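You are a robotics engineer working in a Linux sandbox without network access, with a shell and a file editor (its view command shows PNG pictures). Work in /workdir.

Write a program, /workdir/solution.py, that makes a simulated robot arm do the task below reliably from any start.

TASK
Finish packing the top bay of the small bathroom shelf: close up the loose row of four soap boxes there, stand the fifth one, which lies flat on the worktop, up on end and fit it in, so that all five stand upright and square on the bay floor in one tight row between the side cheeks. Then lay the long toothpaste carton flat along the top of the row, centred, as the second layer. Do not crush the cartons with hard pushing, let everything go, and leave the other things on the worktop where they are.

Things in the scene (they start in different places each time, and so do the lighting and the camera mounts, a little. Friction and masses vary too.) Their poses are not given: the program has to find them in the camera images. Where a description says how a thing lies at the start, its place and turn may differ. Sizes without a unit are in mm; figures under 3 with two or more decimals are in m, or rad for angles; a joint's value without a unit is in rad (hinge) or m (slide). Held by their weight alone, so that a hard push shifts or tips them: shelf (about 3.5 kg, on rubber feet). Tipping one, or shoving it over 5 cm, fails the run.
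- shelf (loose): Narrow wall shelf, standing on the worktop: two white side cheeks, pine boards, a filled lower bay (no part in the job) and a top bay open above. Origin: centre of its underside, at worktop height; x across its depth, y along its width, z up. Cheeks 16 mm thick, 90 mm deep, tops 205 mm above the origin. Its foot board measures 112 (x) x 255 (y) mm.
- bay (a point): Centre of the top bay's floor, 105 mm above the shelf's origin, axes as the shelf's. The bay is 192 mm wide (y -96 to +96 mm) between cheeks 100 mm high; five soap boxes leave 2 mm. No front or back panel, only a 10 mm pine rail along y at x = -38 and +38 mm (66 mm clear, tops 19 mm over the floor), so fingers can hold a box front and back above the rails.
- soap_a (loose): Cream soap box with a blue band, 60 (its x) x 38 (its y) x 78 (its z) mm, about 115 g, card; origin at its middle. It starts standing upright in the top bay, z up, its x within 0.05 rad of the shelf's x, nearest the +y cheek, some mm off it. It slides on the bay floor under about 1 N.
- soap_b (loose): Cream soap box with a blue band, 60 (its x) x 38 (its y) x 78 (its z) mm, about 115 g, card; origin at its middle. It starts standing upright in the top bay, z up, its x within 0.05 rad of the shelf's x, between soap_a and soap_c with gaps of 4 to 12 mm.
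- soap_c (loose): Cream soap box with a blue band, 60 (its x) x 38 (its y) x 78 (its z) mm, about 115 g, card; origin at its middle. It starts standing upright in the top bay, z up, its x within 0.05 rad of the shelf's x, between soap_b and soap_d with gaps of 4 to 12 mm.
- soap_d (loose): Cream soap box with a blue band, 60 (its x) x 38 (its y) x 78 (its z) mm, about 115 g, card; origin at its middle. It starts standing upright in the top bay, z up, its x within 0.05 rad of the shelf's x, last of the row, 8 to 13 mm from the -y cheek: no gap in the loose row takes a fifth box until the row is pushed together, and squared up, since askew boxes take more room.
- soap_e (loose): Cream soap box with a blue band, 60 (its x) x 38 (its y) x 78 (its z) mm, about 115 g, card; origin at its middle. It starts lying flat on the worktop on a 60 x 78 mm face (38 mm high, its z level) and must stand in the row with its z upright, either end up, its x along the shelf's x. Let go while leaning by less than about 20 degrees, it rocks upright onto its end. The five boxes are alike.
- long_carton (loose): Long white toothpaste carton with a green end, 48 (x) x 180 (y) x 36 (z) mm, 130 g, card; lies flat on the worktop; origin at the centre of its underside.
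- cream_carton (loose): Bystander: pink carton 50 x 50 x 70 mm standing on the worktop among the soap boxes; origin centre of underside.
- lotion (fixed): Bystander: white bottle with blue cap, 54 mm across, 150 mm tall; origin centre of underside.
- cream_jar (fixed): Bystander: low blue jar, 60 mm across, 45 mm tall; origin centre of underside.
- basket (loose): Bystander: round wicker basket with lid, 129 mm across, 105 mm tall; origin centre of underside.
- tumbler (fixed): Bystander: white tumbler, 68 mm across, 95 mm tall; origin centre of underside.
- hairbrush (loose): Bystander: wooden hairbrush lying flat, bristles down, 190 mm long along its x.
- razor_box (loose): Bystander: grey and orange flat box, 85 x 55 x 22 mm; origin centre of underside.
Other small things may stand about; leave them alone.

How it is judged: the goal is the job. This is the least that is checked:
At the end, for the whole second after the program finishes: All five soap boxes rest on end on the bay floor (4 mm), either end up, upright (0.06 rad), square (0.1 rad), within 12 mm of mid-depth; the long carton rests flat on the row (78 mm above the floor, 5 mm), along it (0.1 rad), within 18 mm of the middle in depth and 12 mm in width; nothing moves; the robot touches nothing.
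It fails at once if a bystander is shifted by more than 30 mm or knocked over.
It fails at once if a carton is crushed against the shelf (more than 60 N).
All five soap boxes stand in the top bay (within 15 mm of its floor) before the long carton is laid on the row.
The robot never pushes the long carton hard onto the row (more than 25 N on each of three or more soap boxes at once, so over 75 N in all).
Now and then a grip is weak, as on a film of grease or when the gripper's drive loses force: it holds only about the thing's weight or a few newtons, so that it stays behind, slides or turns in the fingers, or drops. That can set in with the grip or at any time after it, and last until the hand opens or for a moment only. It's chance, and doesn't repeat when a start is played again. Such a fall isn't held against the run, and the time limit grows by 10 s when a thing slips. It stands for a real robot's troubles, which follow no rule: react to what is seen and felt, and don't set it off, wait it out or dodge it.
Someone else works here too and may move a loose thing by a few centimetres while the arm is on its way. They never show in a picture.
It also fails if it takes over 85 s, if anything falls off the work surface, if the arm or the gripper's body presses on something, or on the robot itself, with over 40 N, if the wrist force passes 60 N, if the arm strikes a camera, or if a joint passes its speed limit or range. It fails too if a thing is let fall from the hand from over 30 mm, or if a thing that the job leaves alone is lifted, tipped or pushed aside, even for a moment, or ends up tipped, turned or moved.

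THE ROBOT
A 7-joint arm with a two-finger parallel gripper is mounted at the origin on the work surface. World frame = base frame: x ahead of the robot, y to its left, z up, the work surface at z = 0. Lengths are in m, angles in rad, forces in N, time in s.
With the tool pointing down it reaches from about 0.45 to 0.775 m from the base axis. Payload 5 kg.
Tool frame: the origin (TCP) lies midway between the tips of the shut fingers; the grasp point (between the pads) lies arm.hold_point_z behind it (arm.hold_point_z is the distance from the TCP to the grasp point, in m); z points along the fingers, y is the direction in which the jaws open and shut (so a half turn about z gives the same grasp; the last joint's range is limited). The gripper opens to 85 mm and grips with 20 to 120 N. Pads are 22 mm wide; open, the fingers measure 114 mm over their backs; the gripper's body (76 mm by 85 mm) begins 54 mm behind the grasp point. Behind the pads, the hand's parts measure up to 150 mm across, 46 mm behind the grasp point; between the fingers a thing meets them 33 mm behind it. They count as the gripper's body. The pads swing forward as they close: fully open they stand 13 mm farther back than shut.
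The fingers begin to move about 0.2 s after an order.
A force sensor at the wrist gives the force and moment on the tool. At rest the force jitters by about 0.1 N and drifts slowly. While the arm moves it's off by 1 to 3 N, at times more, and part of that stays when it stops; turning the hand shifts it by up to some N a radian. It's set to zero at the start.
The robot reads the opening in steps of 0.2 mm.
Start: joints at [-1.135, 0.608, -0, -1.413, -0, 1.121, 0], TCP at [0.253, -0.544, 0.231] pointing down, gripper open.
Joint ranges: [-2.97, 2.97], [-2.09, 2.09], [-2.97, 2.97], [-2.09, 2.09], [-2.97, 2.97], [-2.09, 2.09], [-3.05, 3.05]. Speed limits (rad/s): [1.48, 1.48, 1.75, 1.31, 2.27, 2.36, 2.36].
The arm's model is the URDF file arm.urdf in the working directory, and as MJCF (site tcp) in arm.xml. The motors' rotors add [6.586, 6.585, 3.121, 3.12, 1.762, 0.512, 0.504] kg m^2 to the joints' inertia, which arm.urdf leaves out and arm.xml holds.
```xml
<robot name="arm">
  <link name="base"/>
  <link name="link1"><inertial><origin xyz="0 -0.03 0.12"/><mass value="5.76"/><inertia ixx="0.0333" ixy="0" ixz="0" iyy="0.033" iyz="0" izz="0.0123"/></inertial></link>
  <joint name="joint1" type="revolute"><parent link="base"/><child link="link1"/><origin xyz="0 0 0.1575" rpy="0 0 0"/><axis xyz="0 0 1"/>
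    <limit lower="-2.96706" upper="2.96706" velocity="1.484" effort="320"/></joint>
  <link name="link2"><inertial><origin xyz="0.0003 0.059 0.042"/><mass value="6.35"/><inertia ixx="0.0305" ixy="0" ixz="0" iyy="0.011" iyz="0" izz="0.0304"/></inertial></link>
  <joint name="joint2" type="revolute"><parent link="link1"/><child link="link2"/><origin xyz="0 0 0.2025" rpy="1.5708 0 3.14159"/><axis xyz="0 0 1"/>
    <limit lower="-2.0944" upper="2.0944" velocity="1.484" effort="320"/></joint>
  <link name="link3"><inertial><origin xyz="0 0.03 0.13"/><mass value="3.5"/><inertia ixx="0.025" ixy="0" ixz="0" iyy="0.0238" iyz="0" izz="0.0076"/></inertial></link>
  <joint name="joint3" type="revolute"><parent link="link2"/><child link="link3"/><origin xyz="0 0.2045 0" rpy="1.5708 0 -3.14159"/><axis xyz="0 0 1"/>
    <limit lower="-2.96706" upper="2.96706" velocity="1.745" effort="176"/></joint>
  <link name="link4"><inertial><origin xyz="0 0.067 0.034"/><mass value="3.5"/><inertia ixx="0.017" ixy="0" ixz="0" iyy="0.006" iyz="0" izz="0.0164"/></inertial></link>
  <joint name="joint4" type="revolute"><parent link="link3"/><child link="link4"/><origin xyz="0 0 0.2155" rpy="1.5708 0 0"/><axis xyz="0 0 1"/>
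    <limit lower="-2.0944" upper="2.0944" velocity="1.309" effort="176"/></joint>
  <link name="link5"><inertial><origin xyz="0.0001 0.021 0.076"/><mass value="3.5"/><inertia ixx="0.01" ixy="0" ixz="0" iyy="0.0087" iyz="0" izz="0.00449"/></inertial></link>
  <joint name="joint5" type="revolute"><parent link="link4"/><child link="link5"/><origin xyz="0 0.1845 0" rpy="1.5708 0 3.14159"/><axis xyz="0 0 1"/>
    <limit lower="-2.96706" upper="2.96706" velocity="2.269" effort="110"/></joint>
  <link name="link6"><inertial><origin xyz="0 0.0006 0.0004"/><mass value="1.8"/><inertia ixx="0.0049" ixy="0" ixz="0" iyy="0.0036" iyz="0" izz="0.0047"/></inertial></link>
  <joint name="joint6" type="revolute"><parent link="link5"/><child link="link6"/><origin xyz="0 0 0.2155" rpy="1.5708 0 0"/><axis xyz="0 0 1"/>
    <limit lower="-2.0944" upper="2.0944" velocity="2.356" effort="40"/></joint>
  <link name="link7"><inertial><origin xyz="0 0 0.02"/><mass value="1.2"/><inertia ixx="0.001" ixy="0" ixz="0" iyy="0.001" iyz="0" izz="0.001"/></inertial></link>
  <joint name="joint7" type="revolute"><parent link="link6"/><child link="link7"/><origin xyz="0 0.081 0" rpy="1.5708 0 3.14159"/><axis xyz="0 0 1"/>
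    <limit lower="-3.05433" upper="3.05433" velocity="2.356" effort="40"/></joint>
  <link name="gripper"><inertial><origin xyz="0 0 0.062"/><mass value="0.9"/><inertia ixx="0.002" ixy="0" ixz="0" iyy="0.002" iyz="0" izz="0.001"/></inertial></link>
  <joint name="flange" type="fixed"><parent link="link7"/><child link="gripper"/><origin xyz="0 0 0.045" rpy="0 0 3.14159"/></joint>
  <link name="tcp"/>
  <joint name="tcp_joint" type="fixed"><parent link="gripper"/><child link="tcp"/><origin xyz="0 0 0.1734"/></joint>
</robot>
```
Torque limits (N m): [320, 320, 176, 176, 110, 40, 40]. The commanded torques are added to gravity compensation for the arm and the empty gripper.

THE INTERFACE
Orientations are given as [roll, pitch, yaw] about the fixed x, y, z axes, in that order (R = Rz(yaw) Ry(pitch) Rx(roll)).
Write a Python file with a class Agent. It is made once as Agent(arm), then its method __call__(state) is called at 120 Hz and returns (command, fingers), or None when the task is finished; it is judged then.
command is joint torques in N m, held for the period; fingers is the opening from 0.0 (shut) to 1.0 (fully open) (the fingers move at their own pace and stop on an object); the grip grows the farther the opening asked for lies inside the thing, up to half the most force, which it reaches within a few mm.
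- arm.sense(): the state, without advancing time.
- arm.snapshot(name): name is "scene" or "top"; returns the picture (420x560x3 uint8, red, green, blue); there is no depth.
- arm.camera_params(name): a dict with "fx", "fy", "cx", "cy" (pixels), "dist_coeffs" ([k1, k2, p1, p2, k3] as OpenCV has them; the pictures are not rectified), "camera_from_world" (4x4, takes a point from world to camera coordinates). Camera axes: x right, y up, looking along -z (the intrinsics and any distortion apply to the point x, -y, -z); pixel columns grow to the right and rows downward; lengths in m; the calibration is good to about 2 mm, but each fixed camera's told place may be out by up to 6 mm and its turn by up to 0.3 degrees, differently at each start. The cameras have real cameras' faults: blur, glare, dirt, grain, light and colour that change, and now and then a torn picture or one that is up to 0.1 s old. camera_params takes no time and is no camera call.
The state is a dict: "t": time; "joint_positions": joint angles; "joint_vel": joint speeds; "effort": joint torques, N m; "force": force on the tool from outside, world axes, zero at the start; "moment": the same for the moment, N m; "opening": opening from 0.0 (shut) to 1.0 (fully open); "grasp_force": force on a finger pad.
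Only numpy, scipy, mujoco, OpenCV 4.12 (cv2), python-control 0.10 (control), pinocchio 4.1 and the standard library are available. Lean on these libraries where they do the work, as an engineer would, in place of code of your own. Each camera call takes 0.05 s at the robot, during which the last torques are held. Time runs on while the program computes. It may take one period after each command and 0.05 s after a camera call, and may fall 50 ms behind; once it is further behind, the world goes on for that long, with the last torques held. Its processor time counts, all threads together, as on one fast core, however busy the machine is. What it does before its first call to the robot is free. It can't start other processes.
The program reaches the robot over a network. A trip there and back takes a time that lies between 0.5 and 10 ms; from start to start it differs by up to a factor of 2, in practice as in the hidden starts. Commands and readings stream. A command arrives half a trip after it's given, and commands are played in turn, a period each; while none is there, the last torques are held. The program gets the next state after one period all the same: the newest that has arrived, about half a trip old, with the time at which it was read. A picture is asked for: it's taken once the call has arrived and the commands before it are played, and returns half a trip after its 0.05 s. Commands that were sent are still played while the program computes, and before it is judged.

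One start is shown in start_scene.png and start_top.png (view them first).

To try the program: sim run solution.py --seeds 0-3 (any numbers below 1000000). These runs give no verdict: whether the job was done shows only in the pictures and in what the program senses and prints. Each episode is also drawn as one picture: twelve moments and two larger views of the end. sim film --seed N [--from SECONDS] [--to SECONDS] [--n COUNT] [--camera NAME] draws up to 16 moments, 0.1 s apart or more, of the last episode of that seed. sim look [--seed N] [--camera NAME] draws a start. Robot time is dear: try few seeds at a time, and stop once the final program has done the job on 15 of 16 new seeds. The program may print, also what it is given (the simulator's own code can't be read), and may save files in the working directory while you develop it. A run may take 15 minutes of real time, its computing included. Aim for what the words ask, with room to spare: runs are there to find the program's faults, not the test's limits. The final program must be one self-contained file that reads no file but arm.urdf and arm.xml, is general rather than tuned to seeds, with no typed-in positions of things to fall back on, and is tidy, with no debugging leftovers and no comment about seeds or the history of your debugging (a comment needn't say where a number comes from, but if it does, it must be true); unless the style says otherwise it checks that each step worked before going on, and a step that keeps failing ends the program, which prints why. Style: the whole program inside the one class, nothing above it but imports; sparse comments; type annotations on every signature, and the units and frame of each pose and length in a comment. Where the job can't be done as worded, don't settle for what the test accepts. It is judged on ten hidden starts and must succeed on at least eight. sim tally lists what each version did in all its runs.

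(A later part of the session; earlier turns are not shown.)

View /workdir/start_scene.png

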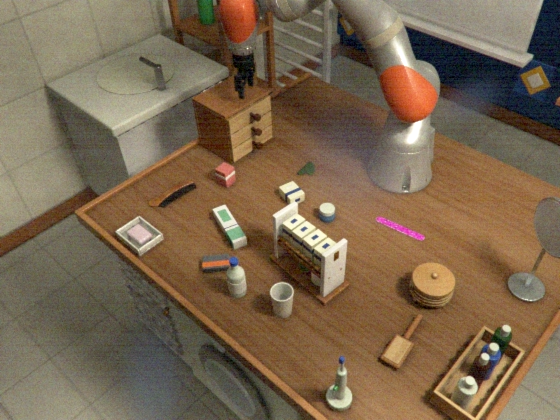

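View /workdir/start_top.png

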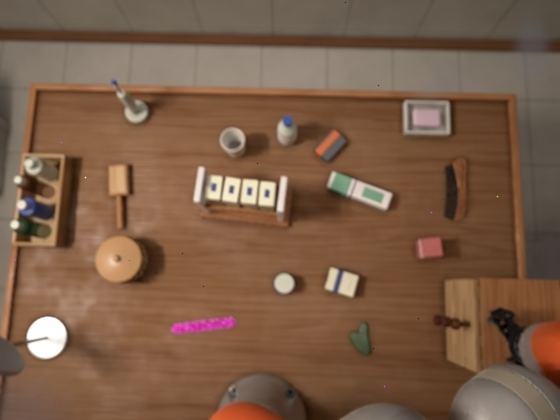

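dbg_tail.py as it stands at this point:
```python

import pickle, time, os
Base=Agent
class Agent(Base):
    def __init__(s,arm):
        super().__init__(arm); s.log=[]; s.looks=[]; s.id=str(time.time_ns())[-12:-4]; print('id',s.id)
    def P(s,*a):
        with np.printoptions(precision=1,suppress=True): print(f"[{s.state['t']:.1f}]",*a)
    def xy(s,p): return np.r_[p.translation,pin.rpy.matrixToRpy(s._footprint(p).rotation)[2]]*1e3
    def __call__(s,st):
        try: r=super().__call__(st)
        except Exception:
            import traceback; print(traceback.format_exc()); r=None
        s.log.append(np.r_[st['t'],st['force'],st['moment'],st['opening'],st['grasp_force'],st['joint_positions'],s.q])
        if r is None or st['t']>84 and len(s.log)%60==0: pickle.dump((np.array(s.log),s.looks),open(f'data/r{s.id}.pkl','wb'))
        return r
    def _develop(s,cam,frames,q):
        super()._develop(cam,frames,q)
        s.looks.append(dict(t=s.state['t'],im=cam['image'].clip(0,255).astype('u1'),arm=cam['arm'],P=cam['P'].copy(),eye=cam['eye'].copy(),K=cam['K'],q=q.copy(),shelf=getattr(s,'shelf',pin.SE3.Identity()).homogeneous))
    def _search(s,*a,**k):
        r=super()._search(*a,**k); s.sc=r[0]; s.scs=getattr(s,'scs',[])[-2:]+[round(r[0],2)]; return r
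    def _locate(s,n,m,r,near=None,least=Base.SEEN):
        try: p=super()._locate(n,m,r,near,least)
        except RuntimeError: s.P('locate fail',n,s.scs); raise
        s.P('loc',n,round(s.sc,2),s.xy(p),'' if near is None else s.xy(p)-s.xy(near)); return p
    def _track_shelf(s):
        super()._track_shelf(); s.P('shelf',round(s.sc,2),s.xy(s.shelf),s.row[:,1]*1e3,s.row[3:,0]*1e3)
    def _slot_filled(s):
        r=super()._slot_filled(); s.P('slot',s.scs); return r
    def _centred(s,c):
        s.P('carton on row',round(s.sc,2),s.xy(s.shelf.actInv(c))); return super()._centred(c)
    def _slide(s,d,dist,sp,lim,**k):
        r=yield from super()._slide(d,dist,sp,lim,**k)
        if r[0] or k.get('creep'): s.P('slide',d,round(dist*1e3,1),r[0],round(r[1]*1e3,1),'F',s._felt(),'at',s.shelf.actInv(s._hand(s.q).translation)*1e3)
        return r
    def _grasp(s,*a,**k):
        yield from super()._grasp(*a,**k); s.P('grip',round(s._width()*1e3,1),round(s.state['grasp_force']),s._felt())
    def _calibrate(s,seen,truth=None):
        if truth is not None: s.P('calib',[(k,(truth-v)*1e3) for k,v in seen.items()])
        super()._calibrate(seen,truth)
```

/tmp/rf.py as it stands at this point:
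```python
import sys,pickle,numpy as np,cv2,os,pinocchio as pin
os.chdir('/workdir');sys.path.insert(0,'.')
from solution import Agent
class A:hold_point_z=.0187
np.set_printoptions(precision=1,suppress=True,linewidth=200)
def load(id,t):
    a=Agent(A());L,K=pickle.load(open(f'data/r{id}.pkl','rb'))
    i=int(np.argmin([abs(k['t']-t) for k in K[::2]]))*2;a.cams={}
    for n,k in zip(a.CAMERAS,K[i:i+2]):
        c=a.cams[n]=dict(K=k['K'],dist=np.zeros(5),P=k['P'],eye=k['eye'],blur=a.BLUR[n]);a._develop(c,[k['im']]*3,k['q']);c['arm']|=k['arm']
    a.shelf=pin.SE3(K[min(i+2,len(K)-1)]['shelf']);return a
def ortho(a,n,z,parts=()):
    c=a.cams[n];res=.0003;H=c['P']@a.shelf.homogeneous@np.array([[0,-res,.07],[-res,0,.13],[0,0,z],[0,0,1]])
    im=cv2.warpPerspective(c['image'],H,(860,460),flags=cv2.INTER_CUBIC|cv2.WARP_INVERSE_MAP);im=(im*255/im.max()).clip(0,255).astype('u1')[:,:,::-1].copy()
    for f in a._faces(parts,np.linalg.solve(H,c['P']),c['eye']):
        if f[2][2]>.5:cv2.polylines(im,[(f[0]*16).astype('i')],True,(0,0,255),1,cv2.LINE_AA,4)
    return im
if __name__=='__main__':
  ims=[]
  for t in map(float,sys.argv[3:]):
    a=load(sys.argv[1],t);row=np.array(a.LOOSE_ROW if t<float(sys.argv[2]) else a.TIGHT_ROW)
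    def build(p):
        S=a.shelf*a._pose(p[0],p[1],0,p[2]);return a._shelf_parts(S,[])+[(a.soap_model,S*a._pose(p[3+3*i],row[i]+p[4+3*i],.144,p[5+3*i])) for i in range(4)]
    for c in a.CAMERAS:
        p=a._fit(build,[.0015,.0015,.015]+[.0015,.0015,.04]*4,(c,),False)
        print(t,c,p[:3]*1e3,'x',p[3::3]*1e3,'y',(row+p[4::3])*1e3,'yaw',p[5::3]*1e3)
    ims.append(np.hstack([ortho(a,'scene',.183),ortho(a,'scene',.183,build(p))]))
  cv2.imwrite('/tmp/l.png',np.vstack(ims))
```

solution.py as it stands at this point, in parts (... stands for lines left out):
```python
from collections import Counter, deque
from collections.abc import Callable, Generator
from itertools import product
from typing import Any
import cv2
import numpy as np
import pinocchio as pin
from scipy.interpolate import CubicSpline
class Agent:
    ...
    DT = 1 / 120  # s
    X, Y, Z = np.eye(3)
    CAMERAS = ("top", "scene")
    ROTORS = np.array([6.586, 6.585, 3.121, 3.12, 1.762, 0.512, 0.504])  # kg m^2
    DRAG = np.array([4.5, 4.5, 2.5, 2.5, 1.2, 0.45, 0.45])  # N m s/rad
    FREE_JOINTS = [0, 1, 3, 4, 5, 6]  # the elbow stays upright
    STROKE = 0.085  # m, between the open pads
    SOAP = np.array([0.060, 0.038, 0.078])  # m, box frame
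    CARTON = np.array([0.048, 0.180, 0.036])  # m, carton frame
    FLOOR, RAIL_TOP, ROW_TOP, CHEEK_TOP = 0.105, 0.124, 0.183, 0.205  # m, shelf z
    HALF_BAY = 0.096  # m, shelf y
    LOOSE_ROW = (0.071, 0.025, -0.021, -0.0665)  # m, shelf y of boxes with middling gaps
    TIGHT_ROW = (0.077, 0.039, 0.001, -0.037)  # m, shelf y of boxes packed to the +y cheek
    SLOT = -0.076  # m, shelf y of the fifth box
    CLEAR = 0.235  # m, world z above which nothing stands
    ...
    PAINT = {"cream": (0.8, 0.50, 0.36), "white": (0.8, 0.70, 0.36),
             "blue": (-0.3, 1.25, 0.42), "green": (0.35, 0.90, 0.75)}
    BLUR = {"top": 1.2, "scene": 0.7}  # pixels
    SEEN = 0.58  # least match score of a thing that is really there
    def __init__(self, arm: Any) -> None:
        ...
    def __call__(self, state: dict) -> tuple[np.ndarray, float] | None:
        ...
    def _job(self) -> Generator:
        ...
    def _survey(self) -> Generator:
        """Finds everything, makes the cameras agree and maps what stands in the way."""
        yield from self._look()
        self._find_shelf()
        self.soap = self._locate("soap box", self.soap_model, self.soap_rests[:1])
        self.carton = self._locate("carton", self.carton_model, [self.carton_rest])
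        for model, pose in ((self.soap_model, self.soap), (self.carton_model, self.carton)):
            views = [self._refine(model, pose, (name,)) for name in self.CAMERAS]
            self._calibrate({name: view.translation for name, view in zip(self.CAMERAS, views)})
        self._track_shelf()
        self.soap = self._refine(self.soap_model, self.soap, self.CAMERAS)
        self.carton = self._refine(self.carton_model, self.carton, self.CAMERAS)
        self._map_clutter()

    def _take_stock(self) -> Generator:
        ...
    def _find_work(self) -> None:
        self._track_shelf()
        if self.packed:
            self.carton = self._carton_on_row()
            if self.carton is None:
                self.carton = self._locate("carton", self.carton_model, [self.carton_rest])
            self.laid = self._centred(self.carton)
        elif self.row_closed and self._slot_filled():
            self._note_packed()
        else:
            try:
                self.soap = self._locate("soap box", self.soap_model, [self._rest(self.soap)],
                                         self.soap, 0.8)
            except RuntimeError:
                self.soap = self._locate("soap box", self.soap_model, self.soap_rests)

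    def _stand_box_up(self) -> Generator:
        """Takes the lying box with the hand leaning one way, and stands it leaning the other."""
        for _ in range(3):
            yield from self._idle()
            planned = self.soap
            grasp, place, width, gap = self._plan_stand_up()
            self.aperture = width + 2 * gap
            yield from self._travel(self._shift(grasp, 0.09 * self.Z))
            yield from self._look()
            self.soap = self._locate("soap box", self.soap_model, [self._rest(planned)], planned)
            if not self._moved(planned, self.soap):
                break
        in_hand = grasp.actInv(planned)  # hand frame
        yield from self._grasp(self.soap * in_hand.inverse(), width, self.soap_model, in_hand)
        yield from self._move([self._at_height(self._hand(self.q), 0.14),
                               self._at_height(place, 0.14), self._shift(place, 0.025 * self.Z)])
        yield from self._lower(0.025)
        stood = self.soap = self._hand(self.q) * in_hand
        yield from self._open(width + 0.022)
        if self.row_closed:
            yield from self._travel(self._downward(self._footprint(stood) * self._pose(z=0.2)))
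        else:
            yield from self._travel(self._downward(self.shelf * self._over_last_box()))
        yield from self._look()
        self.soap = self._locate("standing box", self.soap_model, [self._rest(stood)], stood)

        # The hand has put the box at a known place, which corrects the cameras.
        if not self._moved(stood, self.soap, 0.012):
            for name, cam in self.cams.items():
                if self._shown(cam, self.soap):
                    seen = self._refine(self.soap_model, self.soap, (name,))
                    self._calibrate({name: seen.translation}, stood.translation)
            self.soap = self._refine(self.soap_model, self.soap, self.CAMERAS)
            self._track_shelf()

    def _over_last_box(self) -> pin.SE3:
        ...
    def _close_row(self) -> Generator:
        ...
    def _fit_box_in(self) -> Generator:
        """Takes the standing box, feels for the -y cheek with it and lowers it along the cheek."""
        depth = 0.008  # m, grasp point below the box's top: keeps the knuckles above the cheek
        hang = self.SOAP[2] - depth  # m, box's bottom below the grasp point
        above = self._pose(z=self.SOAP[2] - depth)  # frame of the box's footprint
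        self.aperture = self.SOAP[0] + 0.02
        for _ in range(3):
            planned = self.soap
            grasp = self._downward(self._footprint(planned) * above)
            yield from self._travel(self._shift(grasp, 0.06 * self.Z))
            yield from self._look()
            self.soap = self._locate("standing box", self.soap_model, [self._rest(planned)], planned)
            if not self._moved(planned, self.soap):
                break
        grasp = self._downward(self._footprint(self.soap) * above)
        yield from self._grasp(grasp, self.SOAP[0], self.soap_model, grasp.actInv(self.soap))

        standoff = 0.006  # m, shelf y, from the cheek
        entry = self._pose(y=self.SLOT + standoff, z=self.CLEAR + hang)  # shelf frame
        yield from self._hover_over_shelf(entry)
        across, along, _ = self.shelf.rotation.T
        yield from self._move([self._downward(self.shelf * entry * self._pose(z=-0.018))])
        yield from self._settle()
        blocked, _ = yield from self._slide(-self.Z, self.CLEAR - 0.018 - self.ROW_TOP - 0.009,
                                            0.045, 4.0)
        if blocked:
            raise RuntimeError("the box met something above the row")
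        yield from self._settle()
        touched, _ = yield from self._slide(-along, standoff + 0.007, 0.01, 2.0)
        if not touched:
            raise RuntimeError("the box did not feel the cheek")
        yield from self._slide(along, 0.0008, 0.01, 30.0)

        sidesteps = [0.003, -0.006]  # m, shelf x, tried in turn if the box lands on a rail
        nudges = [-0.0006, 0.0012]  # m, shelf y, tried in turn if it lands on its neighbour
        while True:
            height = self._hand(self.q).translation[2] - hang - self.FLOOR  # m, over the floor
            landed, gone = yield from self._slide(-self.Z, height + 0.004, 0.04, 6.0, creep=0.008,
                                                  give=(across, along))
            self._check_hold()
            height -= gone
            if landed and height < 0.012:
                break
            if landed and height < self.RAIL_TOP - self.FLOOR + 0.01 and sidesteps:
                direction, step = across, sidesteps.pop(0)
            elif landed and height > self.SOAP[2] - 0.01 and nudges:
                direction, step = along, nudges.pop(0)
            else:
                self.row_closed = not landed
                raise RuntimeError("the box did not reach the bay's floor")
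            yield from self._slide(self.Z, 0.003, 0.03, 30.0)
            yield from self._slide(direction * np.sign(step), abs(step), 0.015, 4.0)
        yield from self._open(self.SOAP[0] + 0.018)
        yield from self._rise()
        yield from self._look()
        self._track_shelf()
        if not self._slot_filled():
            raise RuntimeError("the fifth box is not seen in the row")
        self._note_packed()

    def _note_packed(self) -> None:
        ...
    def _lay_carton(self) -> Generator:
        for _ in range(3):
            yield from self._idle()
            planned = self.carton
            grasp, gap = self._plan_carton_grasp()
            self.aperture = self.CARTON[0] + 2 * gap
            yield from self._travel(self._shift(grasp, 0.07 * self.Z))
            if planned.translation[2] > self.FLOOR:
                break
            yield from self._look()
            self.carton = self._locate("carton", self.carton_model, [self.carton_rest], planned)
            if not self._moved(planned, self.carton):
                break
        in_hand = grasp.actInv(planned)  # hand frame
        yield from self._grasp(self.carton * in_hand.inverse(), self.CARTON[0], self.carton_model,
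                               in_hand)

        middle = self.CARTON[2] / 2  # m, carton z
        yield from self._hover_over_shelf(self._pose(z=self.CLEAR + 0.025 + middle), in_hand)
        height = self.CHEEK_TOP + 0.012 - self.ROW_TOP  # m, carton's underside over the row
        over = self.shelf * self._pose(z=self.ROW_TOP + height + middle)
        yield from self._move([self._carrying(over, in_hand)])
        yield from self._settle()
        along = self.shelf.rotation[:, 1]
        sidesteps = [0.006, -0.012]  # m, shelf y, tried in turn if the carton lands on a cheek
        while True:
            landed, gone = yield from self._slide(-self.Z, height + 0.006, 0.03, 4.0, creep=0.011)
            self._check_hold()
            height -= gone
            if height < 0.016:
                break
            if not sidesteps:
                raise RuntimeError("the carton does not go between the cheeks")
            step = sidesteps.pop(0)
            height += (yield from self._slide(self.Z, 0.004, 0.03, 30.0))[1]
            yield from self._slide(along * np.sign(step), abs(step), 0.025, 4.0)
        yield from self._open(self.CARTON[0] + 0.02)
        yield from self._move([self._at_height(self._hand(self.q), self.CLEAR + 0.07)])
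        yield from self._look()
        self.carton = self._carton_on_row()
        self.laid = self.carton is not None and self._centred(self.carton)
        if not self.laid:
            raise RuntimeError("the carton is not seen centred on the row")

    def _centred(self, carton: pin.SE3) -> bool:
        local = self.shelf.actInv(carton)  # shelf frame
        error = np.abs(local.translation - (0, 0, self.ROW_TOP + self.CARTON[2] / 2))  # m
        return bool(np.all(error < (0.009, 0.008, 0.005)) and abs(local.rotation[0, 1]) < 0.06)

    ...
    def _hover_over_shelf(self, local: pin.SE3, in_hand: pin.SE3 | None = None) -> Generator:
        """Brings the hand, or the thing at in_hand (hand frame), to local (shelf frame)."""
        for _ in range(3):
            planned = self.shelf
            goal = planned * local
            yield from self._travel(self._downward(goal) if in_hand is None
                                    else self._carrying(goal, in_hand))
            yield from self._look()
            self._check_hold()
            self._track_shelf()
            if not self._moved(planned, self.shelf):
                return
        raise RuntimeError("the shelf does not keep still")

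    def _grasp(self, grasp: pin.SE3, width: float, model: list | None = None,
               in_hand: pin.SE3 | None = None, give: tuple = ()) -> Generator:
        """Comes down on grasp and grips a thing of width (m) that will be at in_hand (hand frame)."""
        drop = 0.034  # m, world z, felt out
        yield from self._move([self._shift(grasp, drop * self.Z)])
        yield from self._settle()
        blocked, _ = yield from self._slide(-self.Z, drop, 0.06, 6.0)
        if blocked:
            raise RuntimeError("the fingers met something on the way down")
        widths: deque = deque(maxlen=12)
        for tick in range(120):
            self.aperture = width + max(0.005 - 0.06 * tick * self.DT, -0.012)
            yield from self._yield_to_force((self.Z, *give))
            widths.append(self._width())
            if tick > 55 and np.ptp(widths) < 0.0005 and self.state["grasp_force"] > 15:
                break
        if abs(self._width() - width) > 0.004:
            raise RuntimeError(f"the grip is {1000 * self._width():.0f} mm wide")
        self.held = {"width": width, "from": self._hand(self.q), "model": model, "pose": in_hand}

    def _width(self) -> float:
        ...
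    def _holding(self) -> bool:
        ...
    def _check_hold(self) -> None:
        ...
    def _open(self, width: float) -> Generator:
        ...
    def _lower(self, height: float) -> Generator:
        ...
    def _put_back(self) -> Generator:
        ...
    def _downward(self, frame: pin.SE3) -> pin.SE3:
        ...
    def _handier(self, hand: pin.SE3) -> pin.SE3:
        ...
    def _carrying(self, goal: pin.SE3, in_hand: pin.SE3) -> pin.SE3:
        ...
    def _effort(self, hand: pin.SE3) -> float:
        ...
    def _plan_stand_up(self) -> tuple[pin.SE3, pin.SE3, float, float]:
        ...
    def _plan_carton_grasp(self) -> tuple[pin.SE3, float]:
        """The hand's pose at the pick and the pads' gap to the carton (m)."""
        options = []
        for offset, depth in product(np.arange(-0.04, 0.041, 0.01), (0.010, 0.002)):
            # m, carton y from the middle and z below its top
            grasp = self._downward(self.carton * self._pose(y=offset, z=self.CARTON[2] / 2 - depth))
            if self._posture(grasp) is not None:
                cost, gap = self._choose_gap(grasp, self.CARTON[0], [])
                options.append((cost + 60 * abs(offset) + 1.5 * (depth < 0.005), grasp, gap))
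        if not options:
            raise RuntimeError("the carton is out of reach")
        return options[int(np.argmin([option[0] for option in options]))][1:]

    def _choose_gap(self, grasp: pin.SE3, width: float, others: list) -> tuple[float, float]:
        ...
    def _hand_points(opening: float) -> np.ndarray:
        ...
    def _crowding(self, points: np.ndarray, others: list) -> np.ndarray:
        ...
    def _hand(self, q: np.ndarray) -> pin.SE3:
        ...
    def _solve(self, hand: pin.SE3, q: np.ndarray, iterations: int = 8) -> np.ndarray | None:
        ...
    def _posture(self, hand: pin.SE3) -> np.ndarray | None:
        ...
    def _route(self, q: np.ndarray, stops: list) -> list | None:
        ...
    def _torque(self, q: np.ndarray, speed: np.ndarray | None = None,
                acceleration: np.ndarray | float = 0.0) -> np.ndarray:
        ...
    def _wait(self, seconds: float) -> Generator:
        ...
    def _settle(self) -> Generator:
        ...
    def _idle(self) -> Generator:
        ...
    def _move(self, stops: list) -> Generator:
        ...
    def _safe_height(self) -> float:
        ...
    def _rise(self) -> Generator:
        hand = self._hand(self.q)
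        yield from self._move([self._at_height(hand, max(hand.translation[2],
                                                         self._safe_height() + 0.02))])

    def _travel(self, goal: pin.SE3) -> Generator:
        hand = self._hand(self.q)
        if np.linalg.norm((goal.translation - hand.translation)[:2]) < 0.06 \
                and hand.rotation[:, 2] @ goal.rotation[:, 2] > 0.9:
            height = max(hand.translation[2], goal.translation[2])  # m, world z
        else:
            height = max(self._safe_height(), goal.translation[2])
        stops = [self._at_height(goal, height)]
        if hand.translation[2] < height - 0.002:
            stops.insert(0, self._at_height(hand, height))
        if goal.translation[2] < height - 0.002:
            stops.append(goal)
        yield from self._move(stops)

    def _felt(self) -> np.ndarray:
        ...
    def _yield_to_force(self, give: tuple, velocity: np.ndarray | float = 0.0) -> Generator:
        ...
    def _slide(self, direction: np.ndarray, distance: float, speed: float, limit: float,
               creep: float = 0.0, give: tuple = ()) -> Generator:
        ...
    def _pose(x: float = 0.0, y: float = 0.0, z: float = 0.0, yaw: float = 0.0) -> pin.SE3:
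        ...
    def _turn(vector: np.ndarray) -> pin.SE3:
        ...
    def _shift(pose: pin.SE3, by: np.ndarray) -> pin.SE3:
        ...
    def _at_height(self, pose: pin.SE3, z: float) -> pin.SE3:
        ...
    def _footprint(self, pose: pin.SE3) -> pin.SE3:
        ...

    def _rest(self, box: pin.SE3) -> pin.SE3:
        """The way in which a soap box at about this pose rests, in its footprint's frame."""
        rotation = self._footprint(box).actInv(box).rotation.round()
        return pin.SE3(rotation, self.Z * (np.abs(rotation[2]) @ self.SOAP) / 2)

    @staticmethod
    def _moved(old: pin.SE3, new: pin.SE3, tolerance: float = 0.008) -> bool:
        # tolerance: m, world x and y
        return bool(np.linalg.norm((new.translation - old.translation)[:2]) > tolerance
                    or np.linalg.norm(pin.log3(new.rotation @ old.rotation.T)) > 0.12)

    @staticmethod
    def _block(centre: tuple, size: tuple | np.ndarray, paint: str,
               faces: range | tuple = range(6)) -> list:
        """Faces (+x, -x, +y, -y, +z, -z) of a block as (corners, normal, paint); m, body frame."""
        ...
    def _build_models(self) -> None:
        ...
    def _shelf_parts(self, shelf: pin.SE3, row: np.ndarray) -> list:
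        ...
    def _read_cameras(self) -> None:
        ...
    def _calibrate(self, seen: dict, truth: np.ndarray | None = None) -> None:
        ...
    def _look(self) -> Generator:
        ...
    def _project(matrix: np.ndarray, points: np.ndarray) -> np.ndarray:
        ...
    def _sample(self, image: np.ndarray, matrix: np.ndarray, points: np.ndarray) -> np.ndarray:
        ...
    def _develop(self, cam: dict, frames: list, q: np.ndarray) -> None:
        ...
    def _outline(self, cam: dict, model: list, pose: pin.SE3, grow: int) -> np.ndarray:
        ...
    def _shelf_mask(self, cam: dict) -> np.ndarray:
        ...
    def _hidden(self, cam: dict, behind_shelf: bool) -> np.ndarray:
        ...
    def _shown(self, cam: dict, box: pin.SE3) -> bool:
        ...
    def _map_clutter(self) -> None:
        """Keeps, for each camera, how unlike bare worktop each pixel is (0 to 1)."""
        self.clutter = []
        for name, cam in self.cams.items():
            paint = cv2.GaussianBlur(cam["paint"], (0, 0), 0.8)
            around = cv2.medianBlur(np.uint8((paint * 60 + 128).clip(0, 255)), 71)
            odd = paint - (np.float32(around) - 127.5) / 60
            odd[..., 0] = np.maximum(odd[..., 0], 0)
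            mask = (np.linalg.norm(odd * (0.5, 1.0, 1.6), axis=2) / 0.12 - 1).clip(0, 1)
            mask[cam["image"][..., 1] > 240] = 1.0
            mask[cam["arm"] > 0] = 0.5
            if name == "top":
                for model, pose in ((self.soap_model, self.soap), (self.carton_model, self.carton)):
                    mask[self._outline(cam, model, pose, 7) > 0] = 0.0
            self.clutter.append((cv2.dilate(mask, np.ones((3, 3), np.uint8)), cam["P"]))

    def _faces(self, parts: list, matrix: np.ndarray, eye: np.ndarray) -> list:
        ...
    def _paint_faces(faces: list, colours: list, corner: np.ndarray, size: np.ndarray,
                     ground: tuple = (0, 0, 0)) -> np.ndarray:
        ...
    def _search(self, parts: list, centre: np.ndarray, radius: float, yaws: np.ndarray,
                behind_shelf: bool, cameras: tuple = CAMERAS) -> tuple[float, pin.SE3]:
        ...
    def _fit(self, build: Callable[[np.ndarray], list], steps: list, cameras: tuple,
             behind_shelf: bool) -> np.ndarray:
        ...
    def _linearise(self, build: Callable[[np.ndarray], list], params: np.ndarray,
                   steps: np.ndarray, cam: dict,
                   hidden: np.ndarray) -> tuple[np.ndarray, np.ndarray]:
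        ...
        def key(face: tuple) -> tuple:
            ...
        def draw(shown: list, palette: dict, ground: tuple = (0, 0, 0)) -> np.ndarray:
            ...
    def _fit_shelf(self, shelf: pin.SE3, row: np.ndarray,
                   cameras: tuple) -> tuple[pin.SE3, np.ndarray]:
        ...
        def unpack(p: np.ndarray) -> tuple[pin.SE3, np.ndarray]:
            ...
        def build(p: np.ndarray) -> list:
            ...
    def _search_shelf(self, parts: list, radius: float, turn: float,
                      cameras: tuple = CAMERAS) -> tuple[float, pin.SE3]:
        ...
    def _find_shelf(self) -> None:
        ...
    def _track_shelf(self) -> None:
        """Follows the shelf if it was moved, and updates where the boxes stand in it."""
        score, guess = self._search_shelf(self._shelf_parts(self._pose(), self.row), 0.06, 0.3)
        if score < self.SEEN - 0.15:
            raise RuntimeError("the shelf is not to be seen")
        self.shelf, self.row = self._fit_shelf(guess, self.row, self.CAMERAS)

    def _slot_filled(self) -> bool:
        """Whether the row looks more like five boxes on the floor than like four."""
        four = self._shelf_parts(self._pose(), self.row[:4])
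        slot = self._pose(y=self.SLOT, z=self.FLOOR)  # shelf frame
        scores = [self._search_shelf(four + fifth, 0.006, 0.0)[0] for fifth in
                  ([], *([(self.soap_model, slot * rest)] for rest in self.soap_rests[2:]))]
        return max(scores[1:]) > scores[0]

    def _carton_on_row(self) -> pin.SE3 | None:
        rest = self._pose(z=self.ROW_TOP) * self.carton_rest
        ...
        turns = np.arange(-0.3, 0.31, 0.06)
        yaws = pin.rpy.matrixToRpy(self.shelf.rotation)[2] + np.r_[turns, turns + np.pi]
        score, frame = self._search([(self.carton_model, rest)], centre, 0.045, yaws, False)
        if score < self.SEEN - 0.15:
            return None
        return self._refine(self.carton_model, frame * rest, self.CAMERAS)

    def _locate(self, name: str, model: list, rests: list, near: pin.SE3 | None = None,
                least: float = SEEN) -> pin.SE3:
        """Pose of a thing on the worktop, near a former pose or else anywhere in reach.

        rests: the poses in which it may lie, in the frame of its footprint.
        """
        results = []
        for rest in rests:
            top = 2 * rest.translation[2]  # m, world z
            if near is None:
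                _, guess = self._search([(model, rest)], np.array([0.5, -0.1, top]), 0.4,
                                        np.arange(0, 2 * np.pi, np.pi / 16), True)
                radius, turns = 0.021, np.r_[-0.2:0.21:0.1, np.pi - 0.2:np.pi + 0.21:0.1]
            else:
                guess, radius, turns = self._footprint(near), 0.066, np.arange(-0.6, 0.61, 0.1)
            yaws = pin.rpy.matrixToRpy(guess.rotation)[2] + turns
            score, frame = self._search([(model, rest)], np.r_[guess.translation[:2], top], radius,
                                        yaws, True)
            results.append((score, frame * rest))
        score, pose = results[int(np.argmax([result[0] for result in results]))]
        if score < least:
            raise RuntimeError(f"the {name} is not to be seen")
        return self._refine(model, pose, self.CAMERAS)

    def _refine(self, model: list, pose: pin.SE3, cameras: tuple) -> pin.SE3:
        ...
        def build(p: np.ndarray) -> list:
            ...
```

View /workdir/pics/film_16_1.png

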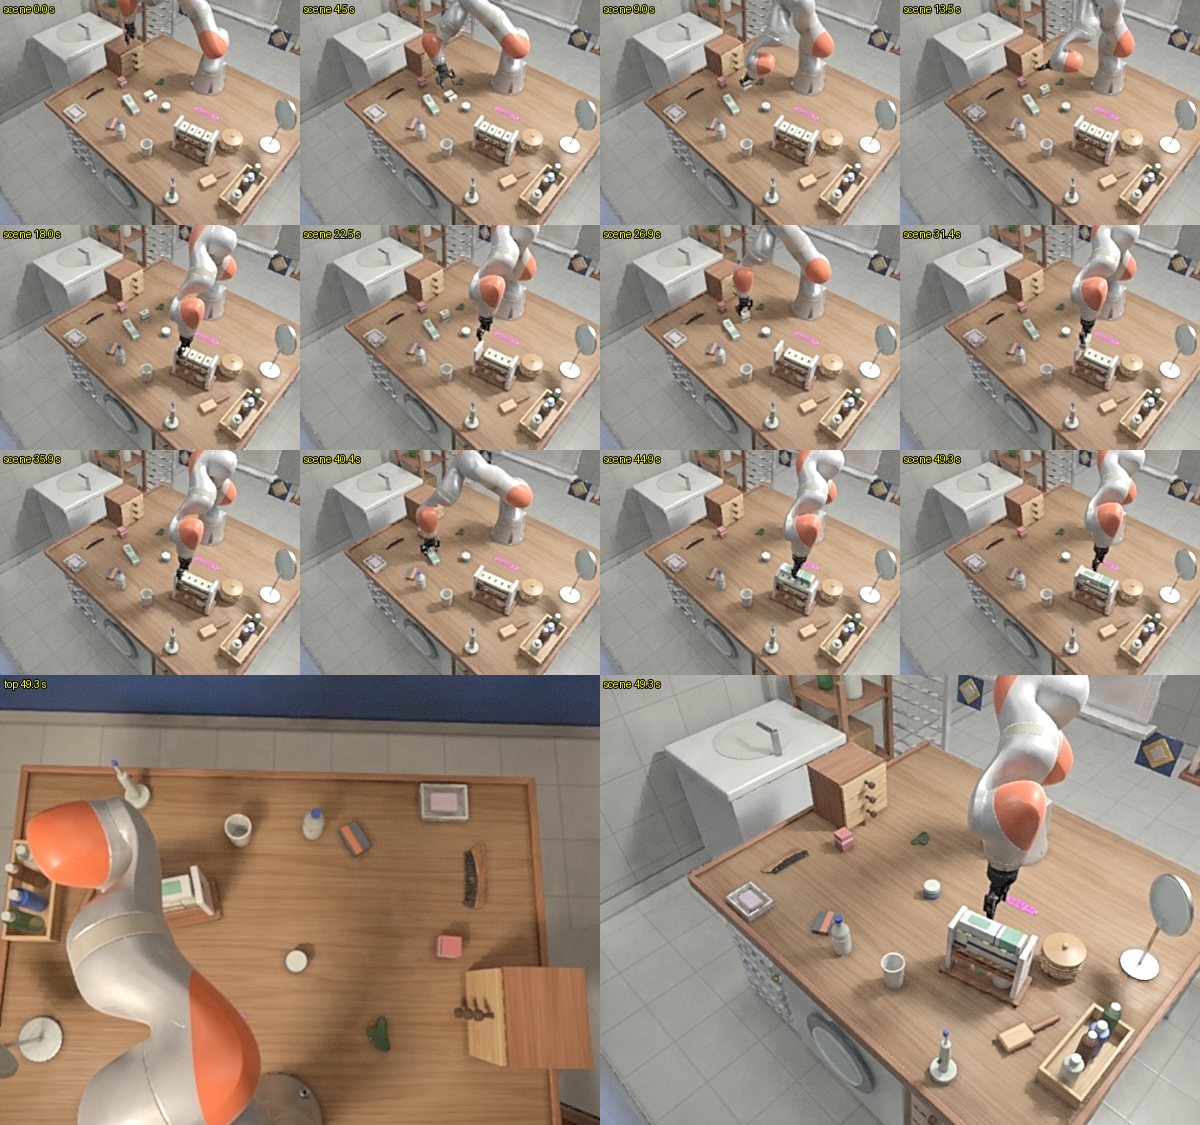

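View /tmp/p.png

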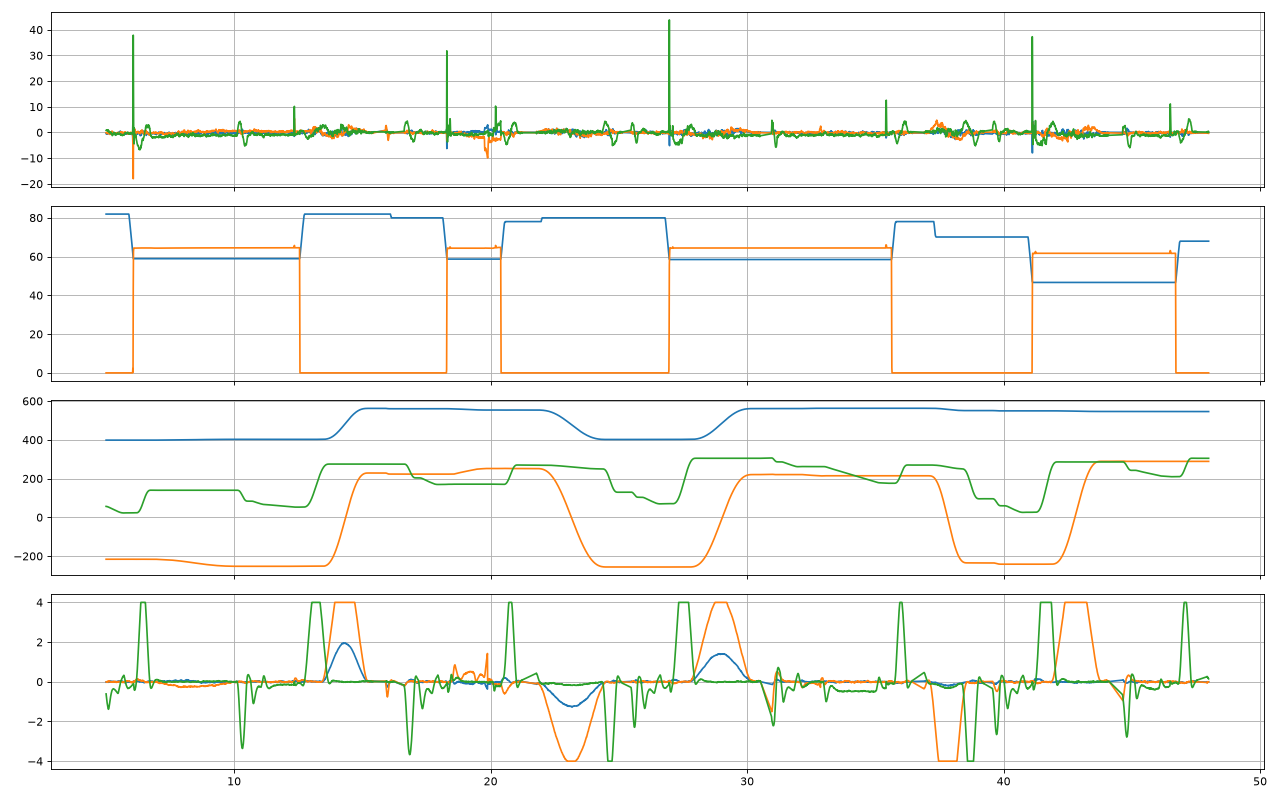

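```bash
cd /workdir; cat > /tmp/ed.py <<'E'
s=open('/workdir/solution.py').read()
def rep(a,b):
    global s
    assert s.count(a)>=1,a
    s=s.replace(a,b)
def cut(a,b,new):
    global s
    i=s.index(a);j=s.index(b,i);s=s[:i]+new+s[j:]
def save(): open('/workdir/solution.py','w').write(s)
E
cat > /tmp/e1.py <<'E'
exec(open('/tmp/ed.py').read())
cut("    def _slot_filled","    def _locate",'''    def _slot_filled(self) -> bool:
        """Whether a fifth blue mark shows where the top of a seated box would be."""
        _, row = self._fit_shelf(self.shelf, np.vstack([self.row[:4], (0.0, self.SLOT)]), ("scene",))
        cam = self.cams["scene"]
        # m, box x and y: three points on the mark, then six on the cream around it
        pattern = np.r_[[(x, 0.0) for x in (-0.004, 0.0, 0.004)],
                        list(product((-0.02, 0.02), (-0.008, 0.0, 0.008)))]
        points = np.dstack([row[:, None] + pattern, np.full((5, 9), self.ROW_TOP)])  # shelf frame
        light = self._sample(cam["paint"][..., 0], cam["P"],
                             points @ self.shelf.rotation.T + self.shelf.translation)
        contrast = np.median(light[:, 3:], axis=1) - light[:, :3].mean(1)
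        self.dbg = contrast, row[4]
        return bool(contrast[4] > 0.5 * np.median(contrast[:4])
                    and np.all(np.abs(row[4] - (0.0, self.SLOT)) < (0.006, 0.007)))

    def _carton_on_row(self) -> pin.SE3 | None:
        """Pose of the carton if it lies on the row, flat or with one end up on a cheek."""
        def rest(pitch: float) -> pin.SE3:
            # frame of the carton's footprint
            height = self.ROW_TOP + (self.CARTON[2] + self.CARTON[1] * abs(pitch)) / 2
            return self._pose(z=height) * self._turn(pitch * self.X)

        centre = self.shelf.translation + self.Z * (self.ROW_TOP + self.CARTON[2])  # m, world
        turns = np.arange(-0.3, 0.31, 0.06)
        yaws = pin.rpy.matrixToRpy(self.shelf.rotation)[2] + np.r_[turns, turns + np.pi]
        pitches = (0.0, -0.13, 0.13)
        results = [self._search([(self.carton_model, rest(pitch))], centre, 0.075, yaws, False)
                   for pitch in pitches]
        best = int(np.argmax([result[0] for result in results]))
        score, frame = results[best]
        if score < self.SEEN - 0.1:
            return None

        def build(p: np.ndarray) -> list:
            pose = frame * self._pose(p[0], p[1], 0.0, p[2]) * rest(pitches[best] + p[3])
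            return [(self.carton_model, pose)]

        return build(self._fit(build, [0.0015, 0.0015, 0.02, 0.02], self.CAMERAS, False))[0][1]

''')
rep('''(0.009, 0.008, 0.005)) and abs(local.rotation[0, 1]) < 0.06)''','''(0.01, 0.009, 0.006)) and abs(local.rotation[0, 1]) < 0.06)''')
rep('''tolerance: float = 0.008) -> bool:
        # tolerance: m, world x and y
        return bool(np.linalg.norm((new.translation - old.translation)[:2]) > tolerance
                    or np.linalg.norm(pin.log3(new.rotation @ old.rotation.T)) > 0.12)''','''shift: float = 0.008, turn: float = 0.12) -> bool:
        # shift: m, world x and y; turn: rad
        return bool(np.linalg.norm((new.translation - old.translation)[:2]) > shift
                    or np.linalg.norm(pin.log3(new.rotation @ old.rotation.T)) > turn)''')
cut("            planned = self.shelf\n",'        raise RuntimeError("the shelf does not','''            planned, row = self.shelf, self.row
            goal = planned * local
            yield from self._travel(self._downward(goal) if in_hand is None
                                    else self._carrying(goal, in_hand))
            yield from self._look()
            self._check_hold()
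            self._track_shelf()
            if not self._moved(planned, self.shelf, 0.004, 0.03):
                self.shelf, self.row = planned, row  # measured with less of it hidden
                return
''')
cut("    def _grasp(","        widths: deque",'''    def _grasp(self, grasp: pin.SE3, width: float, model: list | None = None,
               pose: pin.SE3 | None = None, give: tuple = ()) -> Generator:
        """Comes down on grasp and grips a thing of width (m); model and pose if it is to be carried."""
        drop = 0.034  # m, world z, felt out
        yield from self._move([self._shift(grasp, drop * self.Z)])
        yield from self._settle()
        blocked, gone = yield from self._slide(-self.Z, drop, 0.06, 6.0)
        if blocked and gone < drop - 0.005:
            raise RuntimeError("the fingers met something on the way down")
''')
rep('''        self.held = {"width": width, "from": self._hand(self.q), "model": model, "pose": in_hand}
''','''        hand = self._hand(self.q)
        self.held = {"width": width, "model": model, "from": hand,
                     "pose": None if pose is None else hand.actInv(pose)}  # hand frame
''')
rep('''        in_hand = grasp.actInv(planned)  # hand frame
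        yield from self._grasp(self.soap * in_hand.inverse(), width, self.soap_model, in_hand)
''','''        yield from self._grasp(self.soap * planned.actInv(grasp), width, self.soap_model, self.soap)
''')
rep("self._hand(self.q) * in_hand\n",'self._hand(self.q) * self.held["pose"]\n')
rep("self.soap_model, grasp.actInv(self.soap))","self.soap_model, self.soap)")
rep('''        in_hand = grasp.actInv(planned)  # hand frame
        yield from self._grasp(self.carton * in_hand.inverse(), self.CARTON[0], self.carton_model,
                               in_hand)
''','''        yield from self._grasp(self.carton * planned.actInv(grasp), self.CARTON[0],
                               self.carton_model, self.carton)
        in_hand = self.held["pose"]  # hand frame
''')
rep('''            grasp = self._downward(self.carton * self._pose(y=offset, z=self.CARTON[2] / 2 - depth))
''','''            point = self.carton * self._pose(y=offset, z=self.CARTON[2] / 2 - depth)
            grasp = self._downward(self._at_height(self._footprint(point), point.translation[2]))
            grasp = grasp * self._turn(self.Y * np.arcsin(self.carton.rotation[:, 2]
                                                         @ -grasp.rotation[:, 0]))
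''')
rep('''            if landed and height < 0.012:
                break
            if landed and height <''','''            if height < 0.012:
                break
            if height <''')
rep("elif landed and height >","elif height >")
rep("self.row_closed = not landed","self.row_closed = False")
rep("landed, gone = yield from self._slide(-self.Z, height + 0.004, 0.04, 6.0, creep=0.008,\n                                                  give","_, gone = yield from self._slide(-self.Z, height + 0.004, 0.04, 6.0, creep=0.008,\n                                             give")
rep("landed, gone = yield from self._slide(-self.Z, height + 0.006","_, gone = yield from self._slide(-self.Z, height + 0.006")
rep("elif self.row_closed and self._slot_filled():","elif self._slot_filled():")
rep("    def _slot_filled(self) -> bool:\n        \"\"\"Whether a fifth blue mark shows where the top of a seated box would be.\"\"\"\n","    def _slot_filled(self) -> bool:\n        \"\"\"Whether a fifth blue mark shows where the top of a seated box would be.\"\"\"\n        if self.row[3, 1] < self.TIGHT_ROW[3] - 0.008:\n            return False\n")
save()
t=open('dbg_tail.py').read()
t=t.replace("s.P('slot',s.scs)","s.P('slot',r,[x*100 for x in getattr(s,'dbg',[])])").replace("round(s.sc,2),s.xy(s.shelf.actInv(c))","s.scs,s.xy(s.shelf.actInv(c)),round(c.rotation[2,1],3)")
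t=t.replace("        s.log.append(","        w=s.held is not None and st['grasp_force']<50\n        if w!=getattr(s,'w',False): s.P('WEAK' if w else 'weak end',round(st['grasp_force']))\n        s.w=w\n        s.log.append(")
open('dbg_tail.py','w').write(t)
E
python /tmp/e1.py; python - <<'E'
import sys;sys.argv=['']
exec(open('/tmp/rf.py').read().split("if __name__")[0])
np.set_printoptions(precision=3)
for id,ts in (('75256813',(19.8,32.4,45.5)),('75255252',(21.2,36.5,47.5))):
    for t in ts[:2]:
        a=load(id,t);a.row=np.c_[np.zeros(4),a.TIGHT_ROW];a._track_shelf();print(a._slot_filled(),a.dbg,a._carton_on_row())
    a=load(id,ts[2]);c=a._carton_on_row();print(a.shelf.actInv(c))
    a.carton=c*a._turn(a.X*.13);a.q=np.array([0,.6,0,-1.4,0,1.1,1.5]);a.clutter=[(np.zeros((420,560)),a.cams['top']['P'])]*2;print(a.carton.actInv(a._plan_carton_grasp()[0]))
E
```

```text
False (array([ 0.888,  0.759,  0.727,  0.666, -0.03 ], dtype=float32), array([ 0.008, -0.066]))   R =
  0.945026   0.324332 -0.0416629
 -0.326997   0.937324  -0.120407
         0   0.127411    0.99185
  p = 0.502178 0.162217 0.212498

True (array([0.826, 0.782, 0.712, 0.684, 0.745], dtype=float32), array([-0.001, -0.078]))   R =
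 -0.974539  -0.224135 0.00616809
   0.22422   -0.97417  0.0268087
         0  0.0275091   0.999622
  p = 0.490759 0.142998 0.203476

  R =
  -0.998359  -0.0570967 -0.00444352
  0.0572693   -0.995349  -0.0774626
          0    -0.07759    0.996985
  p = 0.00391091 0.00441364    0.20799

  R =
-1.11022e-16            1 -3.46945e-18
           1 -5.55112e-17 -6.93889e-18
           0 -1.73472e-18           -1
  p = -2.17383e-17 -7.31836e-18        0.008

False (array([ 0.726,  0.784,  0.79 ,  0.79 , -0.127], dtype=float32), array([ 0.001, -0.067]))   R =
  0.999234  0.0369651  -0.012853
-0.0391359   0.943808  -0.328169
         0   0.328421   0.944532
  p =   0.5869 0.344328 0.231117

True (array([0.692, 0.757, 0.777, 0.775, 0.858], dtype=float32), array([-0.002, -0.078]))   R =
 0.993351 -0.114407 0.0128373
 0.115125  0.987156 -0.110766
        0  0.111507  0.993764
  p = 0.583706 0.289313 0.211057

  R =
   0.999986  0.00530239 8.79647e-06
-0.00530239    0.999985  0.00165894
          0 -0.00165896    0.999999
  p = -0.000597925  -0.00146709     0.201149

  R =
 1.11022e-16           -1 -1.38778e-17
          -1 -8.32667e-17  2.77556e-17
           0  1.04083e-17           -1
  p = -5.74627e-18  -1.9082e-17        0.016
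```

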